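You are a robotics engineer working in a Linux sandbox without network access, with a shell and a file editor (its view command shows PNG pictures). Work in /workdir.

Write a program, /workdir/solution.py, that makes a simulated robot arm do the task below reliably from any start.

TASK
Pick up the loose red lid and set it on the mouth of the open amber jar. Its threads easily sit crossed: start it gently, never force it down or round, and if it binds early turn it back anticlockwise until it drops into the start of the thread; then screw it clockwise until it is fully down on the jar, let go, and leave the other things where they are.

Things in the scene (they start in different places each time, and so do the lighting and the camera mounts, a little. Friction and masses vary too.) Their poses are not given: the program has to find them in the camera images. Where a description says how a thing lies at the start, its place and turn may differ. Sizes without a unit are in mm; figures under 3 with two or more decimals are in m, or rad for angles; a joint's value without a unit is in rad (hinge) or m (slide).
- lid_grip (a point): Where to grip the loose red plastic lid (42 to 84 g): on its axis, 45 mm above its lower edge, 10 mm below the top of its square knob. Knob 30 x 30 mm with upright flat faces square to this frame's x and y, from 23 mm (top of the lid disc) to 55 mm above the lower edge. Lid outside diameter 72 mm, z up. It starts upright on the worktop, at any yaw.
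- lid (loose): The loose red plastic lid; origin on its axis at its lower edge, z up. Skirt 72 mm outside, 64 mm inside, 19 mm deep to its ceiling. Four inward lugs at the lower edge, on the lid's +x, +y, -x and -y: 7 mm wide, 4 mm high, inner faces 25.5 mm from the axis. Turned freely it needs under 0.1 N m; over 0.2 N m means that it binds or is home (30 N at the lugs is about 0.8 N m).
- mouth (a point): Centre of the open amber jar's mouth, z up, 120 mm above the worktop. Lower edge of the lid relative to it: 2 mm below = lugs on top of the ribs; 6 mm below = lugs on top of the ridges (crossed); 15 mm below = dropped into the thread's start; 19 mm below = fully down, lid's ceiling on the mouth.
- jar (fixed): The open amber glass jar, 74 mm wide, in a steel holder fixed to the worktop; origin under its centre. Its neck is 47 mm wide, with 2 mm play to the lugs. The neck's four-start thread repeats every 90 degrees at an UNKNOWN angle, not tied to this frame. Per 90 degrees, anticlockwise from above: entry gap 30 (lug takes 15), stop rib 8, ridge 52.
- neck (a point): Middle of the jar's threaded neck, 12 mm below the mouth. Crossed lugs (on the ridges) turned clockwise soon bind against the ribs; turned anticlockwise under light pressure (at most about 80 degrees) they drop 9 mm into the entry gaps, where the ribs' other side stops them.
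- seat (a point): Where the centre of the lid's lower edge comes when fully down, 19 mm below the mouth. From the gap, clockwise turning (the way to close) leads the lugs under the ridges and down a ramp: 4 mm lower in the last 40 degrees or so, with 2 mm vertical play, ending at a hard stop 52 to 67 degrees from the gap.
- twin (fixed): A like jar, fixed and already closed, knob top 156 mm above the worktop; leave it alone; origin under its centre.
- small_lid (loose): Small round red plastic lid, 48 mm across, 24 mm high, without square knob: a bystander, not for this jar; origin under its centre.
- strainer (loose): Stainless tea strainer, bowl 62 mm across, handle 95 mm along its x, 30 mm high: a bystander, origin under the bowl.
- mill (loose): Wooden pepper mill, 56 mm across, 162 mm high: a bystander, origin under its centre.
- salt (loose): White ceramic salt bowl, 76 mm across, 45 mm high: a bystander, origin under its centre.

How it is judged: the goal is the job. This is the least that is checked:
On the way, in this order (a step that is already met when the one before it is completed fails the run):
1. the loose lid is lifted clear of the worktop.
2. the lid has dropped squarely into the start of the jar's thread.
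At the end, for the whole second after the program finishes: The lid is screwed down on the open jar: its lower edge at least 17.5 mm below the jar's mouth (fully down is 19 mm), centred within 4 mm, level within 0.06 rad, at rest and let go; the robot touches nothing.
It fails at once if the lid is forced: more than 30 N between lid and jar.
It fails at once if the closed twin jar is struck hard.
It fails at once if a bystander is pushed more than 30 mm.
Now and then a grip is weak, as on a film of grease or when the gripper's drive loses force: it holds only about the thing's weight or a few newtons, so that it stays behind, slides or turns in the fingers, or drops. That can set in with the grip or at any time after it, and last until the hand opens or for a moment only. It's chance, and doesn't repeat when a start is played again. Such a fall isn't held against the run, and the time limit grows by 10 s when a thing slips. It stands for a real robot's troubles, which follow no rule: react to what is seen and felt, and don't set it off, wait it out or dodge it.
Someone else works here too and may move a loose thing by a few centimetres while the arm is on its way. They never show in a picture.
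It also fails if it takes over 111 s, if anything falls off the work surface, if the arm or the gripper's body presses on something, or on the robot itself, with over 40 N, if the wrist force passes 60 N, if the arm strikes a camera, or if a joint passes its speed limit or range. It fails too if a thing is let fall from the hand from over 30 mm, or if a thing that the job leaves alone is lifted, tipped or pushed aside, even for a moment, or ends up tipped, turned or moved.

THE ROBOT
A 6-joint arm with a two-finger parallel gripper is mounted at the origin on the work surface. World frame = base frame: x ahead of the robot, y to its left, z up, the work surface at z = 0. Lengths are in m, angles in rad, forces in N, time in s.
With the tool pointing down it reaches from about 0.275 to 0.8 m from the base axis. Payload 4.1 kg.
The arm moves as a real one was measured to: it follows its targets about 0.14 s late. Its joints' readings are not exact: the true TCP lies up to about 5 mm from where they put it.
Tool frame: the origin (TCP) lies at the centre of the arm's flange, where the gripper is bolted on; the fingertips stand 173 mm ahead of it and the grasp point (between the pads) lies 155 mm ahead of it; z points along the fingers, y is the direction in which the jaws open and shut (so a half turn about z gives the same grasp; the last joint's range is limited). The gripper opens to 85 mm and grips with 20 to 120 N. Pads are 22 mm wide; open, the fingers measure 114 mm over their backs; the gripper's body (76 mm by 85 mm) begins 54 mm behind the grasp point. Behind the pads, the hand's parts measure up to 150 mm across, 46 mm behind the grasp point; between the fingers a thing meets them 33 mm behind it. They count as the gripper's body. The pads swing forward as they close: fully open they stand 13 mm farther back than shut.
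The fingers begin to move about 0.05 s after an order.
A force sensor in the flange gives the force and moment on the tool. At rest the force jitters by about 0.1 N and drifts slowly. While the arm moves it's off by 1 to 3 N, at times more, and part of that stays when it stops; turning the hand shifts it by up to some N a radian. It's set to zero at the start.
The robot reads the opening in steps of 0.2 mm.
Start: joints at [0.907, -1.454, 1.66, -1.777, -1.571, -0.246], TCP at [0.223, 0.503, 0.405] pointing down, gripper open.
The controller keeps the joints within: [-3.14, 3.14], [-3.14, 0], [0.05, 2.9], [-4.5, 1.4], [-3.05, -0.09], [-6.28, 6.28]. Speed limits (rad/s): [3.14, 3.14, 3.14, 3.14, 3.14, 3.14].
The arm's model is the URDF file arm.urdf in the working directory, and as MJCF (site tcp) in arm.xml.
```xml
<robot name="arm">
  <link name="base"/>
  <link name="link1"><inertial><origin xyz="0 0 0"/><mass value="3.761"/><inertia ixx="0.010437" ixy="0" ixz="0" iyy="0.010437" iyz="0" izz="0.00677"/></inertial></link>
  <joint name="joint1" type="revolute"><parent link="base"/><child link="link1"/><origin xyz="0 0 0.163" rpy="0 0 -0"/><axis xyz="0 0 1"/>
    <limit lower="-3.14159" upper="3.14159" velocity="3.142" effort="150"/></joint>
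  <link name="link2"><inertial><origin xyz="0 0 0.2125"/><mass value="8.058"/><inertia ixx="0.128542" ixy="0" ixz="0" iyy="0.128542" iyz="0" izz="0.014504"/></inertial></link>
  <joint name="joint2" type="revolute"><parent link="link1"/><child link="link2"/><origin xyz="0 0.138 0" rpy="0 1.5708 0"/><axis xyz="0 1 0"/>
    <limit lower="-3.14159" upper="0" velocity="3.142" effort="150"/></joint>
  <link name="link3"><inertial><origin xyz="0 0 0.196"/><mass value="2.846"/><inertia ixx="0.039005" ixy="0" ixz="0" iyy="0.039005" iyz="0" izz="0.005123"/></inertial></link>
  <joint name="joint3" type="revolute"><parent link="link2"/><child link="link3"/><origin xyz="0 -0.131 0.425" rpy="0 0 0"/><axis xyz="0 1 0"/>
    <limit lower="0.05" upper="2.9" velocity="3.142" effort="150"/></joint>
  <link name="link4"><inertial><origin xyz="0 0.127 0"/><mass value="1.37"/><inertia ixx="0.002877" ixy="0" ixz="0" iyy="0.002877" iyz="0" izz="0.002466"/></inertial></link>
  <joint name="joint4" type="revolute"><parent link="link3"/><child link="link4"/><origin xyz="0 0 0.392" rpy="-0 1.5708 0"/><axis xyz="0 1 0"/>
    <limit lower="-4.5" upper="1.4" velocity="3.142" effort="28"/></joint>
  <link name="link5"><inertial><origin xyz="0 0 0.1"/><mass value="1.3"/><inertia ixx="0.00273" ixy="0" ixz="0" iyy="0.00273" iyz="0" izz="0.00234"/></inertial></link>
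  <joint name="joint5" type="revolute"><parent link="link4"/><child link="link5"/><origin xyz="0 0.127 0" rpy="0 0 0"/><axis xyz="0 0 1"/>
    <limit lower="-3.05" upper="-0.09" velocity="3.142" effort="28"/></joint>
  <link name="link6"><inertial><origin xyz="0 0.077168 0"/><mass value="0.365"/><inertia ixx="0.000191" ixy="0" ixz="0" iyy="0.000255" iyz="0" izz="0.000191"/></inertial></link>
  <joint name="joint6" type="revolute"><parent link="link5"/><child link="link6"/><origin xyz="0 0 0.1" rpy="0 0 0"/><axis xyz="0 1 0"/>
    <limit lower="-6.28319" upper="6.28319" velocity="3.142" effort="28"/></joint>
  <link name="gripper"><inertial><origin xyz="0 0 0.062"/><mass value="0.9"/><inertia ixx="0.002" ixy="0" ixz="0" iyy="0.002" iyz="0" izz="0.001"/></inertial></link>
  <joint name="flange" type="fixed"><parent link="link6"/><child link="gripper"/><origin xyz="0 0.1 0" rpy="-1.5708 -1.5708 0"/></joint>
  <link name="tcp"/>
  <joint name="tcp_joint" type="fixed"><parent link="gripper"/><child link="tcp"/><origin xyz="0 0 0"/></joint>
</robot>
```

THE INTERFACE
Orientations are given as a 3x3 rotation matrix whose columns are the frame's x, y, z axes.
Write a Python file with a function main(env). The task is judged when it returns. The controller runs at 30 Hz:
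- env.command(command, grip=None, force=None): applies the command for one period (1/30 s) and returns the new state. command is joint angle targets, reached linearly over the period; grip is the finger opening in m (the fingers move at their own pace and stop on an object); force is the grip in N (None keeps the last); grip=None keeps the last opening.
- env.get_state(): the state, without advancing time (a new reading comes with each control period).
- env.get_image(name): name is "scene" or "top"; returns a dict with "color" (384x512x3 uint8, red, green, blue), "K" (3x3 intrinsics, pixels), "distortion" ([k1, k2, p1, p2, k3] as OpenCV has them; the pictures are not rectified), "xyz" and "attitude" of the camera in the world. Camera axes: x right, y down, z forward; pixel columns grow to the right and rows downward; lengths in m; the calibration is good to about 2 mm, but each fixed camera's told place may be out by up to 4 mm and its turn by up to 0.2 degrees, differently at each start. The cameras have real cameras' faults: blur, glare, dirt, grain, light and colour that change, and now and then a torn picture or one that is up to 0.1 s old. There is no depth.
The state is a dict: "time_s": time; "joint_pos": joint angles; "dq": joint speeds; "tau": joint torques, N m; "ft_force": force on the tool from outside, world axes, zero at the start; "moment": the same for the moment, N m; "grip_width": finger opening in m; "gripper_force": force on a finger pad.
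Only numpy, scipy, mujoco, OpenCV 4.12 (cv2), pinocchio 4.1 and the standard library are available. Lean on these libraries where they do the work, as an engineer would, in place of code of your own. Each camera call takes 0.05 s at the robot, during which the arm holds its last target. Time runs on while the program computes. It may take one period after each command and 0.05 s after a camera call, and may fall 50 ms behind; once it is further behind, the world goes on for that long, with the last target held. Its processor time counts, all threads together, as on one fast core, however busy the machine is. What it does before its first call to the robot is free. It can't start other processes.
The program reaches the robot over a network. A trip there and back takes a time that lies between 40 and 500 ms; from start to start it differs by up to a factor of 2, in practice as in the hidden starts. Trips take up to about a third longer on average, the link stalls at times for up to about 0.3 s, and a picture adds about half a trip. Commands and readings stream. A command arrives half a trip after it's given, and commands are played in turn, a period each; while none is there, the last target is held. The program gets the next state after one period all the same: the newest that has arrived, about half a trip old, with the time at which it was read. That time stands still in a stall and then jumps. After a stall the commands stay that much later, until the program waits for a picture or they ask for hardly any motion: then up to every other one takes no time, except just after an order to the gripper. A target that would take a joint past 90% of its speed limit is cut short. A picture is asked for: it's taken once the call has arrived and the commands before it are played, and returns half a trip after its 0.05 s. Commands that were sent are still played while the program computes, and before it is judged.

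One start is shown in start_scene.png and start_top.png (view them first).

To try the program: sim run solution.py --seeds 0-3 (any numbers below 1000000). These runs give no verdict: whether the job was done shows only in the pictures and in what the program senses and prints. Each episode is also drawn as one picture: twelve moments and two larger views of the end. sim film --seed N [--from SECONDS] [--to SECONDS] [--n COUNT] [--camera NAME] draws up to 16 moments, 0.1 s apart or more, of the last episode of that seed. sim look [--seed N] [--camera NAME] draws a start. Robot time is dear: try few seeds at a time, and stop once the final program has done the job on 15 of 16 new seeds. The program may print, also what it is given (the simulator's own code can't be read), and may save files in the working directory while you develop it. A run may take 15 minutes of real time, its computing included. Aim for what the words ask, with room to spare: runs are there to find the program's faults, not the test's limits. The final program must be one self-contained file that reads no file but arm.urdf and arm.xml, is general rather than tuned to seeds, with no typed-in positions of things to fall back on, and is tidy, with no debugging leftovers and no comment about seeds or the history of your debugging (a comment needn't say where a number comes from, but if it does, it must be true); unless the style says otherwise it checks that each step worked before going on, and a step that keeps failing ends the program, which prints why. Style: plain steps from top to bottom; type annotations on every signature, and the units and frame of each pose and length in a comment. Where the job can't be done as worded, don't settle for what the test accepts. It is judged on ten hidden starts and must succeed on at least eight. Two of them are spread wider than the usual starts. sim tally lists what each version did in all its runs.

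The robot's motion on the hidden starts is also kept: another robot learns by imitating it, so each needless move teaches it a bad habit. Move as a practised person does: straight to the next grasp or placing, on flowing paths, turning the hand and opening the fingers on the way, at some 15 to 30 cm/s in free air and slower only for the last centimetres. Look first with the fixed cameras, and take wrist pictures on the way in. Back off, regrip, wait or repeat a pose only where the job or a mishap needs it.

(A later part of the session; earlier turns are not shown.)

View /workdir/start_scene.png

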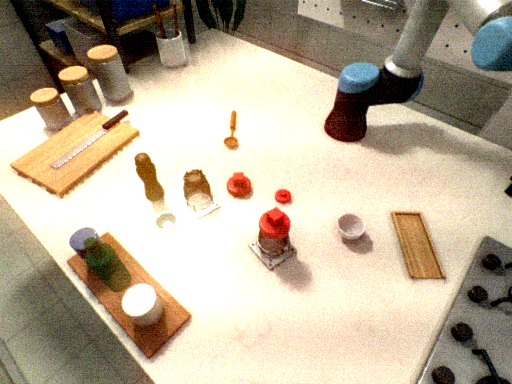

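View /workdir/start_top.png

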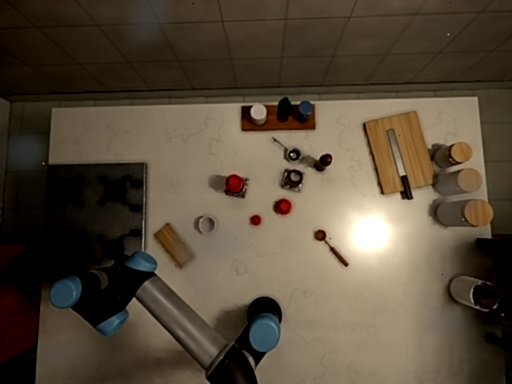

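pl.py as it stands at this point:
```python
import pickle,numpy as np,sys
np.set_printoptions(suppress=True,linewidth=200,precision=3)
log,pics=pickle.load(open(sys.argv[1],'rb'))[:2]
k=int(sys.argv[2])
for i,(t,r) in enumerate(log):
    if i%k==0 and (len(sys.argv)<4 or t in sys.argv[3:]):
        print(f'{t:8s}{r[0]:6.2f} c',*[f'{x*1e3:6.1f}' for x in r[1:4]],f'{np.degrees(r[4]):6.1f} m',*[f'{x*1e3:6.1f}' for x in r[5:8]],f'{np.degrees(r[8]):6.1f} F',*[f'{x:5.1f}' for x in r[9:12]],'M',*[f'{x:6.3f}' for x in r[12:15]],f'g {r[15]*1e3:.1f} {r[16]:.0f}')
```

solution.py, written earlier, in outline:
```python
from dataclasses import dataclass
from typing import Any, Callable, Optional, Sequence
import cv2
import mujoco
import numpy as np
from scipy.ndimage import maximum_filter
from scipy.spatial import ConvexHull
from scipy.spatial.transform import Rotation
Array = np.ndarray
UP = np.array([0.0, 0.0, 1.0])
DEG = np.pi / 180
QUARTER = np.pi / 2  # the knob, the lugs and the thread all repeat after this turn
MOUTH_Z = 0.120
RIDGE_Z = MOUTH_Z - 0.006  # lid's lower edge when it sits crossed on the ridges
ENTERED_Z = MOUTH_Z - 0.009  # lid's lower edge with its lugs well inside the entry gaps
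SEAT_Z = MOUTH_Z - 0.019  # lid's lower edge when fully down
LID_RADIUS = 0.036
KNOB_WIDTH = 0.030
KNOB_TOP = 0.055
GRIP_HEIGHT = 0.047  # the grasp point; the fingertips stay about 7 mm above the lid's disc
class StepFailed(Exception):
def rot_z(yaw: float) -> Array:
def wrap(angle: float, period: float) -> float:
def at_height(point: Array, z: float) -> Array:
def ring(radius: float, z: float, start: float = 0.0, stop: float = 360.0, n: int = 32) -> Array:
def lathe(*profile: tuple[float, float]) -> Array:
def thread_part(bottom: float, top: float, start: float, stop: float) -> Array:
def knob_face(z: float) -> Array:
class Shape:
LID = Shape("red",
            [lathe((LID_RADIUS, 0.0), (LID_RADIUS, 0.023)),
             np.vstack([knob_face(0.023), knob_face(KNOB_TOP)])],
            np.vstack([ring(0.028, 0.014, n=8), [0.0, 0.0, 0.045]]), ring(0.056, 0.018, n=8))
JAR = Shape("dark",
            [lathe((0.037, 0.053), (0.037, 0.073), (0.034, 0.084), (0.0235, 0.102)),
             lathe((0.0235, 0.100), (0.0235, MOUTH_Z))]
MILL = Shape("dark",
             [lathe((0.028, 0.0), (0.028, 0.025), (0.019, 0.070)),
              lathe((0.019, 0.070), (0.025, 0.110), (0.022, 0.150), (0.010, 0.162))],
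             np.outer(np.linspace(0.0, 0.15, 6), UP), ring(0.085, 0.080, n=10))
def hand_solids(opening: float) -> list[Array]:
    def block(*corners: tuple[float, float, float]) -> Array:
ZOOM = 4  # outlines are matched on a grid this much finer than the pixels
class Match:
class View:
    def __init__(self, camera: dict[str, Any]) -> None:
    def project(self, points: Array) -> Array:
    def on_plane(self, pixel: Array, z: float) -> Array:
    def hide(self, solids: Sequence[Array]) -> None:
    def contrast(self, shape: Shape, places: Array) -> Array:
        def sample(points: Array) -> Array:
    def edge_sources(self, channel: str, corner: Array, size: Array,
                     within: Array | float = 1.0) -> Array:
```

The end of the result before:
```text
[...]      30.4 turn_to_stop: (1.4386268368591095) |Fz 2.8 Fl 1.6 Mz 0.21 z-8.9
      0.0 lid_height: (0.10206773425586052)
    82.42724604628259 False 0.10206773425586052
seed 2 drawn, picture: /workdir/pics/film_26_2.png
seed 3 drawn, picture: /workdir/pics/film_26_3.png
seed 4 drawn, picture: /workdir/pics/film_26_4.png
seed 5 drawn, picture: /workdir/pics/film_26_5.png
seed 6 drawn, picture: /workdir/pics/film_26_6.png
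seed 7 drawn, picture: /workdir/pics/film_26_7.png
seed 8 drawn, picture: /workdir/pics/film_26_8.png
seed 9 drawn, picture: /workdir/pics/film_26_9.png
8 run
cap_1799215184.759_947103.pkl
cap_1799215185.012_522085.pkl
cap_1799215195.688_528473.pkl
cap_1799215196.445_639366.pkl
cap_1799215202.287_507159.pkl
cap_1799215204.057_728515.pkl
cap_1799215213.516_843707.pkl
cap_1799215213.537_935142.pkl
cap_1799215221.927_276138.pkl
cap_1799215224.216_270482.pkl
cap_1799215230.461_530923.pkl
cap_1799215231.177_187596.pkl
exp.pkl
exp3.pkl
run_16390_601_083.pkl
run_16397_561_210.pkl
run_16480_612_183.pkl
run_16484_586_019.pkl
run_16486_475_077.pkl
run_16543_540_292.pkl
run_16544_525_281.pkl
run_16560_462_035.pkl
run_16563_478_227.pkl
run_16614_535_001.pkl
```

```bash
cd /workdir; python3 pl.py data/run_16544_525_281.pkl 3 turn_to_stop;echo; python3 pl.py data/run_16397_561_210.pkl 8 turn_to_stop; echo; python3 pl.py data/run_16543_540_292.pkl 15 probe press_down | head -40
cat > t4.py <<'E'
from solution import *
import pickle,glob,sys
def crop(view,shot,c,half):
    col=cv2.undistort(shot['color'],shot['K'],shot['distortion'])
    im=cv2.warpAffine(col,np.c_[np.eye(2)/4,c],tuple(8*np.array(half)),flags=cv2.INTER_CUBIC|cv2.WARP_INVERSE_MAP)
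    return (255*(im/255)**.6).astype('u1')[...,::-1].copy()
def ov(im,view,solids,c,col):
    m=view.silhouette(solids,c,np.array(im.shape[1::-1]))
    cv2.drawContours(im,cv2.findContours((m>.5).astype('u1'),cv2.RETR_LIST,cv2.CHAIN_APPROX_NONE)[0],-1,col,1)
if __name__=='__main__':
  O=[]
  for f in sorted(glob.glob('data/run*'))[:10]:
    log,pics,X=pickle.load(open(f,'rb'))
    t,n,im,p,y=[x for x in pics if x[0]=='sight_held_lid'][0];v=View(im);h=(30,55)
    c=v.project(p+[0,0,.02])-h;o=crop(v,im,c,h)
    v.hide(placed(JAR.solids,X['jar'],X['gap']));v.hide(placed(hand_solids(KNOB_WIDTH),p-X['err'],y))
    m=v.match(LID,p-GRIP_HEIGHT*UP,[y],7)
    ov(o,v,placed(LID.solids[:1],m.position,y),c,(0,255,0));ov(o,v,placed(hand_solids(.03),p-X['err'],y),c,(255,128,0))
    O.append(cv2.resize(o,None,fx=1.4,fy=1.4))
  cv2.imwrite('z.png',np.vstack([np.hstack(O[i:i+5]) for i in (0,5)]))
E
python3 t4.py
```

View /workdir/z.png

```text
turn_to_stop 21.14 c  522.6  283.0  158.0   61.2 m  522.6  283.0  158.0   61.5 F   0.3   1.3   0.4 M  0.043 -0.003  0.018 g 34.1 0
turn_to_stop 21.25 c  522.6  283.0  158.0   59.0 m  522.6  283.0  158.0   61.5 F  -0.1   1.1   0.3 M  0.036 -0.002  0.015 g 34.1 0
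turn_to_stop 21.35 c  522.6  283.0  158.0   54.4 m  522.6  283.0  158.0   61.5 F  -0.2   1.1   0.5 M  0.039 -0.002  0.018 g 34.1 0
turn_to_stop 21.45 c  522.6  283.0  158.0   47.7 m  522.6  283.0  158.0   60.7 F  -0.3   1.2   0.9 M  0.030  0.006  0.001 g 34.1 0
turn_to_stop 21.55 c  522.6  283.0  158.0   40.7 m  522.6  283.0  158.0   58.2 F   0.6   0.5   0.6 M  0.038 -0.004  0.024 g 34.1 0
turn_to_stop 21.65 c  522.6  283.0  158.0   33.7 m  522.6  283.0  158.0   53.6 F   0.3   0.6   0.6 M  0.009 -0.016  0.040 g 34.1 0
turn_to_stop 21.74 c  522.6  283.0  158.0   26.7 m  522.6  283.0  158.0   48.0 F   0.2   0.0   1.5 M -0.005 -0.018  0.044 g 34.1 0
turn_to_stop 21.85 c  522.6  283.0  158.0   19.7 m  522.6  283.0  158.0   40.6 F   2.1   0.3   1.5 M  0.016 -0.050  0.082 g 34.1 0
turn_to_stop 21.94 c  522.6  283.0  158.0   12.7 m  522.6  283.0  158.0   34.3 F   2.6   0.7   1.2 M -0.015 -0.068  0.103 g 34.1 0
turn_to_stop 22.05 c  522.6  283.0  158.0    7.4 m  522.6  283.0  158.0   26.7 F   2.0  -1.3   0.3 M  0.085 -0.003  0.107 g 34.1 0
turn_to_stop 22.15 c  522.6  283.0  158.0    4.3 m  522.6  283.0  158.0   19.7 F   2.6  -3.8   0.8 M -0.065 -0.076  0.141 g 34.1 0
turn_to_stop 22.25 c  522.6  283.0  158.0   15.2 m  522.6  283.0  158.0   13.1 F   3.2  -2.7   0.2 M -0.058 -0.068  0.165 g 34.1 0
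turn_to_stop 22.35 c  522.6  283.0  158.0    9.6 m  522.6  283.0  158.0    8.1 F   1.9  -3.5   0.5 M -0.071 -0.085  0.185 g 34.1 0
turn_to_stop 22.45 c  522.6  283.0  158.0    5.6 m  522.6  283.0  158.0    7.2 F   2.4  -3.0  -0.2 M -0.054 -0.104  0.177 g 34.1 0
turn_to_stop 22.55 c  522.6  283.0  158.0    9.4 m  522.6  283.0  158.0   10.5 F   2.8  -2.4   0.1 M -0.034 -0.093  0.164 g 34.1 0
turn_to_stop 22.65 c  522.6  283.0  158.0    8.9 m  522.6  283.0  158.0    8.7 F   2.9  -2.3  -0.3 M -0.053 -0.090  0.191 g 34.1 0
turn_to_stop 22.75 c  522.6  283.0  158.0    6.9 m  522.6  283.0  158.0    7.7 F   3.3  -2.9   0.2 M -0.062 -0.107  0.184 g 34.1 0
turn_to_stop 22.84 c  522.6  283.0  158.0    7.9 m  522.6  283.0  158.0    8.8 F   3.3  -2.3   0.8 M -0.041 -0.084  0.179 g 34.1 0
turn_to_stop 22.95 c  522.6  283.0  158.0    8.0 m  522.6  283.0  158.0    8.2 F   2.7  -3.0   0.2 M -0.087 -0.071  0.181 g 34.1 0
turn_to_stop 23.05 c  522.6  283.0  158.0    7.0 m  522.6  283.0  158.0    7.6 F   2.9  -3.4   1.1 M -0.098 -0.066  0.187 g 34.1 0
turn_to_stop 23.14 c  522.6  283.0  158.0    7.1 m  522.6  283.0  158.0    7.9 F   2.7  -3.4  -0.1 M -0.075 -0.097  0.191 g 34.1 0
turn_to_stop 23.25 c  522.6  283.0  158.0    7.2 m  522.6  283.0  158.0    7.6 F   2.8  -3.6   0.7 M -0.097 -0.048  0.188 g 34.1 0
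turn_to_stop 23.35 c  522.6  283.0  158.0    6.7 m  522.6  283.0  158.0    7.2 F   2.6  -3.9   0.5 M -0.112 -0.070  0.192 g 34.1 0
turn_to_stop 23.44 c  522.6  283.0  158.0    6.6 m  522.6  283.0  158.0    7.2 F   2.7  -3.9   0.3 M -0.107 -0.074  0.190 g 34.1 0
turn_to_stop 23.55 c  522.6  283.0  158.0    6.5 m  522.6  283.0  158.0    7.0 F   2.6  -4.0   0.8 M -0.086 -0.059  0.192 g 34.1 0
turn_to_stop 23.65 c  522.6  283.0  158.0    6.2 m  522.6  283.0  158.0    6.8 F   2.9  -4.0   0.7 M -0.104 -0.061  0.204 g 34.1 0
turn_to_stop 23.75 c  522.6  283.0  158.0    6.1 m  522.5  283.0  158.0    6.6 F   2.8  -3.9   0.5 M -0.089 -0.056  0.200 g 34.1 0

turn_to_stop 23.91 c  561.5  211.7  158.0  106.5 m  561.5  211.7  158.0  108.0 F   0.2  -0.2  -0.5 M  0.018  0.014  0.002 g 34.1 0
turn_to_stop 24.18 c  561.5  211.7  158.0   91.9 m  561.5  211.7  158.0  106.6 F   0.2  -0.1  -0.3 M  0.011  0.005 -0.001 g 34.1 0
turn_to_stop 24.44 c  561.5  211.7  158.0   73.2 m  561.5  211.7  158.0   93.9 F   1.0  -0.0  -0.3 M  0.038 -0.050  0.001 g 34.1 0
turn_to_stop 24.71 c  561.5  211.7  158.0   55.3 m  561.5  211.7  158.0   75.5 F   4.5   0.8  -1.0 M  0.056 -0.176 -0.001 g 34.1 0
turn_to_stop 24.98 c  561.6  211.7  158.0   48.6 m  561.5  211.7  158.0   57.7 F   8.5   0.3  -1.0 M  0.042 -0.263 -0.023 g 34.1 0
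turn_to_stop 25.24 c  561.8  211.7  158.0   47.5 m  561.6  211.7  158.0   49.3 F   9.9  -0.9  -0.3 M  0.017 -0.299 -0.026 g 34.1 0
turn_to_stop 25.50 c  562.0  211.8  158.0   46.4 m  561.8  211.8  158.0   47.6 F   9.9   0.5  -0.2 M  0.063 -0.241 -0.032 g 34.1 0
turn_to_stop 25.77 c  562.2  211.8  158.0   45.3 m  562.0  211.8  158.0   46.6 F   9.8   0.3   0.4 M  0.041 -0.240 -0.025 g 34.1 0
turn_to_stop 26.04 c  562.3  211.9  158.0   44.2 m  562.1  211.9  158.0   45.4 F   9.5  -0.3   0.9 M  0.082 -0.134 -0.022 g 34.1 0
turn_to_stop 26.31 c  562.3  211.9  158.0   43.0 m  562.2  211.9  158.0   44.3 F   9.6  -0.5  -0.4 M  0.086 -0.092 -0.015 g 34.1 0
turn_to_stop 26.57 c  562.3  211.9  158.0   41.9 m  562.3  211.9  158.0   43.2 F   9.4  -0.5   0.3 M  0.107 -0.048 -0.016 g 34.1 1
turn_to_stop 26.84 c  562.3  211.9  158.0   40.7 m  562.2  212.0  158.0   42.0 F   9.1  -0.7   0.5 M  0.113 -0.035 -0.012 g 34.1 1
turn_to_stop 26.92 c  562.3  211.9  158.0   40.3 m  562.3  212.0  158.1   41.7 F   9.6  -0.4   0.1 M  0.131 -0.044 -0.009 g 34.1 1
turn_to_stop 27.38 c  562.3  211.9  158.0   39.1 m  562.3  212.0  158.1   40.4 F  10.0  -0.2   0.3 M  0.152 -0.018 -0.021 g 34.1 1
turn_to_stop 27.64 c  562.3  212.0  158.0   38.3 m  562.2  212.0  158.1   39.6 F   9.2   0.0   0.8 M  0.183  0.096 -0.013 g 34.1 1
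turn_to_stop 27.90 c  562.2  212.1  158.0   37.4 m  562.2  212.1  158.1   38.7 F   8.4  -0.4   1.4 M  0.193  0.324  0.011 g 34.1 1
turn_to_stop 28.18 c  561.7  212.3  158.0   36.6 m  562.1  212.2  158.0   37.7 F   8.0  -0.8   1.8 M  0.090  0.517  0.063 g 34.1 2
turn_to_stop 28.42 c  561.3  212.3  158.0   36.0 m  561.8  212.3  158.1   37.0 F   8.7  -1.0   2.1 M -0.020  0.306  0.104 g 34.1 3
turn_to_stop 28.71 c  561.1  212.3  158.0   35.8 m  561.3  212.3  158.0   36.3 F   9.8  -1.0   0.9 M -0.030  0.258  0.113 g 34.1 4
turn_to_stop 28.98 c  560.9  212.3  158.0   35.1 m  561.1  212.3  158.1   36.0 F   9.8  -0.7   1.1 M -0.007  0.266  0.110 g 34.1 4
turn_to_stop 29.24 c  560.6  212.3  158.0   34.7 m  560.8  212.4  158.0   35.4 F   9.0  -1.8   1.2 M -0.024  0.426  0.159 g 34.1 5
turn_to_stop 29.51 c  560.2  212.3  158.0   34.3 m  560.6  212.4  158.0   35.0 F   8.8  -1.2   1.0 M -0.016  0.427  0.177 g 34.1 5
turn_to_stop 29.77 c  559.8  212.3  158.0   33.9 m  560.2  212.4  158.0   34.5 F   8.9  -0.8   1.0 M  0.037  0.418  0.171 g 34.1 5
turn_to_stop 30.04 c  559.4  212.4  158.0   33.2 m  559.7  212.4  158.0   34.0 F   9.2  -1.2   1.2 M  0.154  0.394  0.131 g 34.1 5
turn_to_stop 30.15 c  559.0  212.5  158.0   32.9 m  559.5  212.4  158.0   33.7 F   9.2  -1.1   1.6 M  0.175  0.397  0.135 g 34.1 5
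turn_to_stop 30.57 c  558.9  212.6  158.0   32.5 m  559.1  212.5  158.0   33.0 F  11.0  -1.9   0.5 M  0.031  0.076  0.216 g 34.1 6

press_down 11.06 c  545.6  298.2  168.1   85.5 m  545.6  298.2  169.4   85.5 F   0.0  -0.5   0.2 M  0.008 -0.004 -0.001 g 29.6 17
press_down 11.55 c  545.6  298.2  166.4   85.5 m  545.6  298.1  167.6   85.5 F  -0.2  -0.4   0.7 M -0.002 -0.010 -0.004 g 29.6 17
press_down 12.05 c  545.6  298.2  164.5   85.5 m  545.5  298.2  165.7   85.5 F   0.4  -0.7   0.6 M -0.004 -0.003 -0.001 g 29.6 17
press_down 12.55 c  545.6  298.2  162.8   85.5 m  545.6  298.2  164.1   85.5 F   0.2  -0.4   2.3 M  0.133  0.061 -0.025 g 29.6 17
press_down 13.06 c  545.6  298.2  161.3   85.5 m  545.6  298.3  162.5   85.5 F   0.0  -0.1   2.6 M  0.153  0.077 -0.026 g 29.6 17
press_down 13.56 c  545.5  298.3  159.7   85.5 m  545.6  298.4  161.0   85.5 F  -0.6  -0.1   2.8 M  0.159  0.085 -0.028 g 29.6 17
press_down 14.06 c  545.4  298.4  158.2   85.5 m  545.5  298.5  159.4   85.5 F   0.2  -0.2   2.4 M  0.133  0.043 -0.019 g 29.9 17
probe    14.55 c  545.5  299.4  158.0   85.5 m  545.6  298.5  158.5   85.5 F  -0.6  -0.1   5.8 M -0.010  0.361 -0.007 g 29.9 17
probe    15.06 c  545.6  300.6  158.0   85.5 m  545.7  299.7  158.4   85.5 F  -1.1  -1.0   5.8 M -0.233  0.348  0.022 g 29.9 17
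probe    15.56 c  545.7  301.9  158.0   85.5 m  545.7  301.0  158.3   85.5 F  -1.3  -0.4   5.2 M -0.076  0.292  0.042 g 29.9 17
probe    16.06 c  545.8  303.3  158.0   85.5 m  545.8  302.4  158.3   85.5 F  -1.3  -0.4   5.1 M -0.112  0.332  0.040 g 29.9 16
probe    16.56 c  545.9  304.6  158.0   85.5 m  545.9  303.7  158.3   85.5 F  -0.8  -0.8   4.1 M -0.094  0.348  0.032 g 29.9 17
probe    17.06 c  546.0  305.9  158.0   85.5 m  546.0  305.1  158.2   85.5 F  -0.7  -1.2   3.0 M -0.071  0.317  0.020 g 29.9 17
probe    17.56 c  546.1  307.3  158.0   85.5 m  546.1  306.4  158.1   85.5 F  -0.8  -0.9   2.4 M -0.048  0.276  0.013 g 29.9 17
probe    18.06 c  546.2  308.6  158.0   85.5 m  546.2  307.7  158.1   85.5 F  -0.9  -0.8   1.7 M -0.044  0.208  0.007 g 29.9 17
probe    18.55 c  546.3  309.9  158.0   85.5 m  546.3  308.9  158.0   85.5 F  -0.9  -0.2   1.1 M -0.050  0.139  0.012 g 29.9 17
probe    18.97 c  546.4  311.0  158.0   85.5 m  546.3  310.0  158.0   85.5 F  -0.2  -0.1   0.9 M -0.063  0.055  0.008 g 29.9 17
probe    19.56 c  546.4  310.3  158.0   85.5 m  546.4  311.2  158.0   85.5 F  -0.4  -0.3  -0.0 M -0.038  0.026 -0.001 g 29.9 17
probe    20.06 c  545.5  298.8  158.0   85.5 m  546.1  306.8  158.0   85.5 F  -1.2   0.8   2.2 M  0.212  0.270  0.005 g 29.9 18
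probe    20.55 c  545.4  298.5  158.0   85.5 m  545.6  298.7  158.4   85.5 F  -0.1   1.1   4.5 M  0.321  0.179 -0.040 g 29.9 18
probe    21.06 c  545.4  298.5  158.0   85.5 m  545.6  298.7  158.4   85.5 F   0.1   1.5   4.6 M  0.318  0.167 -0.035 g 29.9 17
probe    21.56 c  545.4  298.5  158.0   85.5 m  545.6  298.6  158.4   85.5 F  -0.3   1.3   4.5 M  0.319  0.169 -0.043 g 29.9 17
probe    22.06 c  545.4  297.7  158.0   85.5 m  545.6  298.6  158.4   85.5 F   0.3   1.2   4.3 M  0.331  0.177 -0.039 g 29.9 17
probe    22.55 c  545.3  296.6  158.0   85.5 m  545.5  297.5  158.5   85.5 F  -0.0   1.1   4.8 M  0.343  0.208 -0.049 g 29.9 17
probe    23.06 c  545.2  295.6  158.0   85.5 m  545.4  296.5  158.5   85.5 F  -0.4   0.7   5.7 M  0.230  0.171 -0.033 g 29.9 17
probe    23.56 c  545.1  294.5  158.0   85.5 m  545.2  295.4  158.2   85.5 F  -1.6  -0.2   3.5 M  0.045  0.458 -0.014 g 29.9 16
probe    24.06 c  545.0  293.3  158.0   85.5 m  545.0  294.2  158.1   85.5 F  -1.5   0.3   3.1 M  0.085  0.372 -0.001 g 29.9 17
probe    24.56 c  544.9  292.2  158.0   85.5 m  545.0  293.1  158.1   85.5 F  -0.7   0.7   3.1 M  0.207  0.364 -0.011 g 29.9 18
probe    25.05 c  544.9  291.1  158.0   85.5 m  544.9  292.0  158.2   85.5 F  -1.2   0.3   2.8 M  0.229  0.393 -0.012 g 29.9 18
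probe    25.56 c  544.8  289.9  158.0   85.5 m  544.8  290.8  158.1   85.5 F  -1.3   0.3   3.3 M  0.222  0.396 -0.012 g 29.9 18
probe    26.06 c  544.7  288.8  158.0   85.5 m  544.8  289.7  158.2   85.5 F  -0.5   0.8   3.1 M  0.169  0.255 -0.018 g 29.9 18
probe    26.55 c  544.6  287.7  158.0   85.5 m  544.7  288.6  158.2   85.5 F  -0.8  -0.1   2.5 M  0.170  0.220 -0.022 g 29.9 17
probe    27.06 c  544.8  290.9  158.0   85.5 m  544.6  287.4  158.2   85.5 F  -1.0  -0.2   3.1 M  0.145  0.215 -0.023 g 29.9 17
probe    27.56 c  545.4  298.5  158.0   85.5 m  545.1  294.9  158.1   85.5 F  -2.2  -2.3   2.8 M -0.193  0.549  0.013 g 29.9 18
probe    28.05 c  545.5  299.1  158.0   85.5 m  545.4  298.4  158.2   85.5 F  -1.9  -1.2   3.4 M -0.179  0.502  0.019 g 29.9 17
probe    28.56 c  544.5  299.5  158.0   85.5 m  545.5  299.4  158.2   85.5 F  -1.3  -1.6   4.1 M -0.216  0.509  0.011 g 29.9 17
probe    29.05 c  543.6  299.6  158.0   85.5 m  544.5  299.5  158.1   85.5 F  -0.2  -0.9   0.1 M  0.023  0.181 -0.011 g 29.9 15
probe    29.56 c  542.2  299.7  158.0   85.5 m  543.1  299.6  157.9   85.5 F  -0.2  -0.8   0.8 M  0.001 -0.004 -0.011 g 29.9 17
probe    30.06 c  540.9  299.8  158.0   85.5 m  541.8  299.7  157.9   85.5 F  -0.4  -0.9  -0.2 M  0.005 -0.005 -0.010 g 29.9 17
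probe    30.56 c  539.6  299.9  158.0   85.5 m  540.5  299.8  157.9   85.5 F   0.0  -0.8  -0.1 M  0.007  0.005 -0.010 g 29.9 17
```

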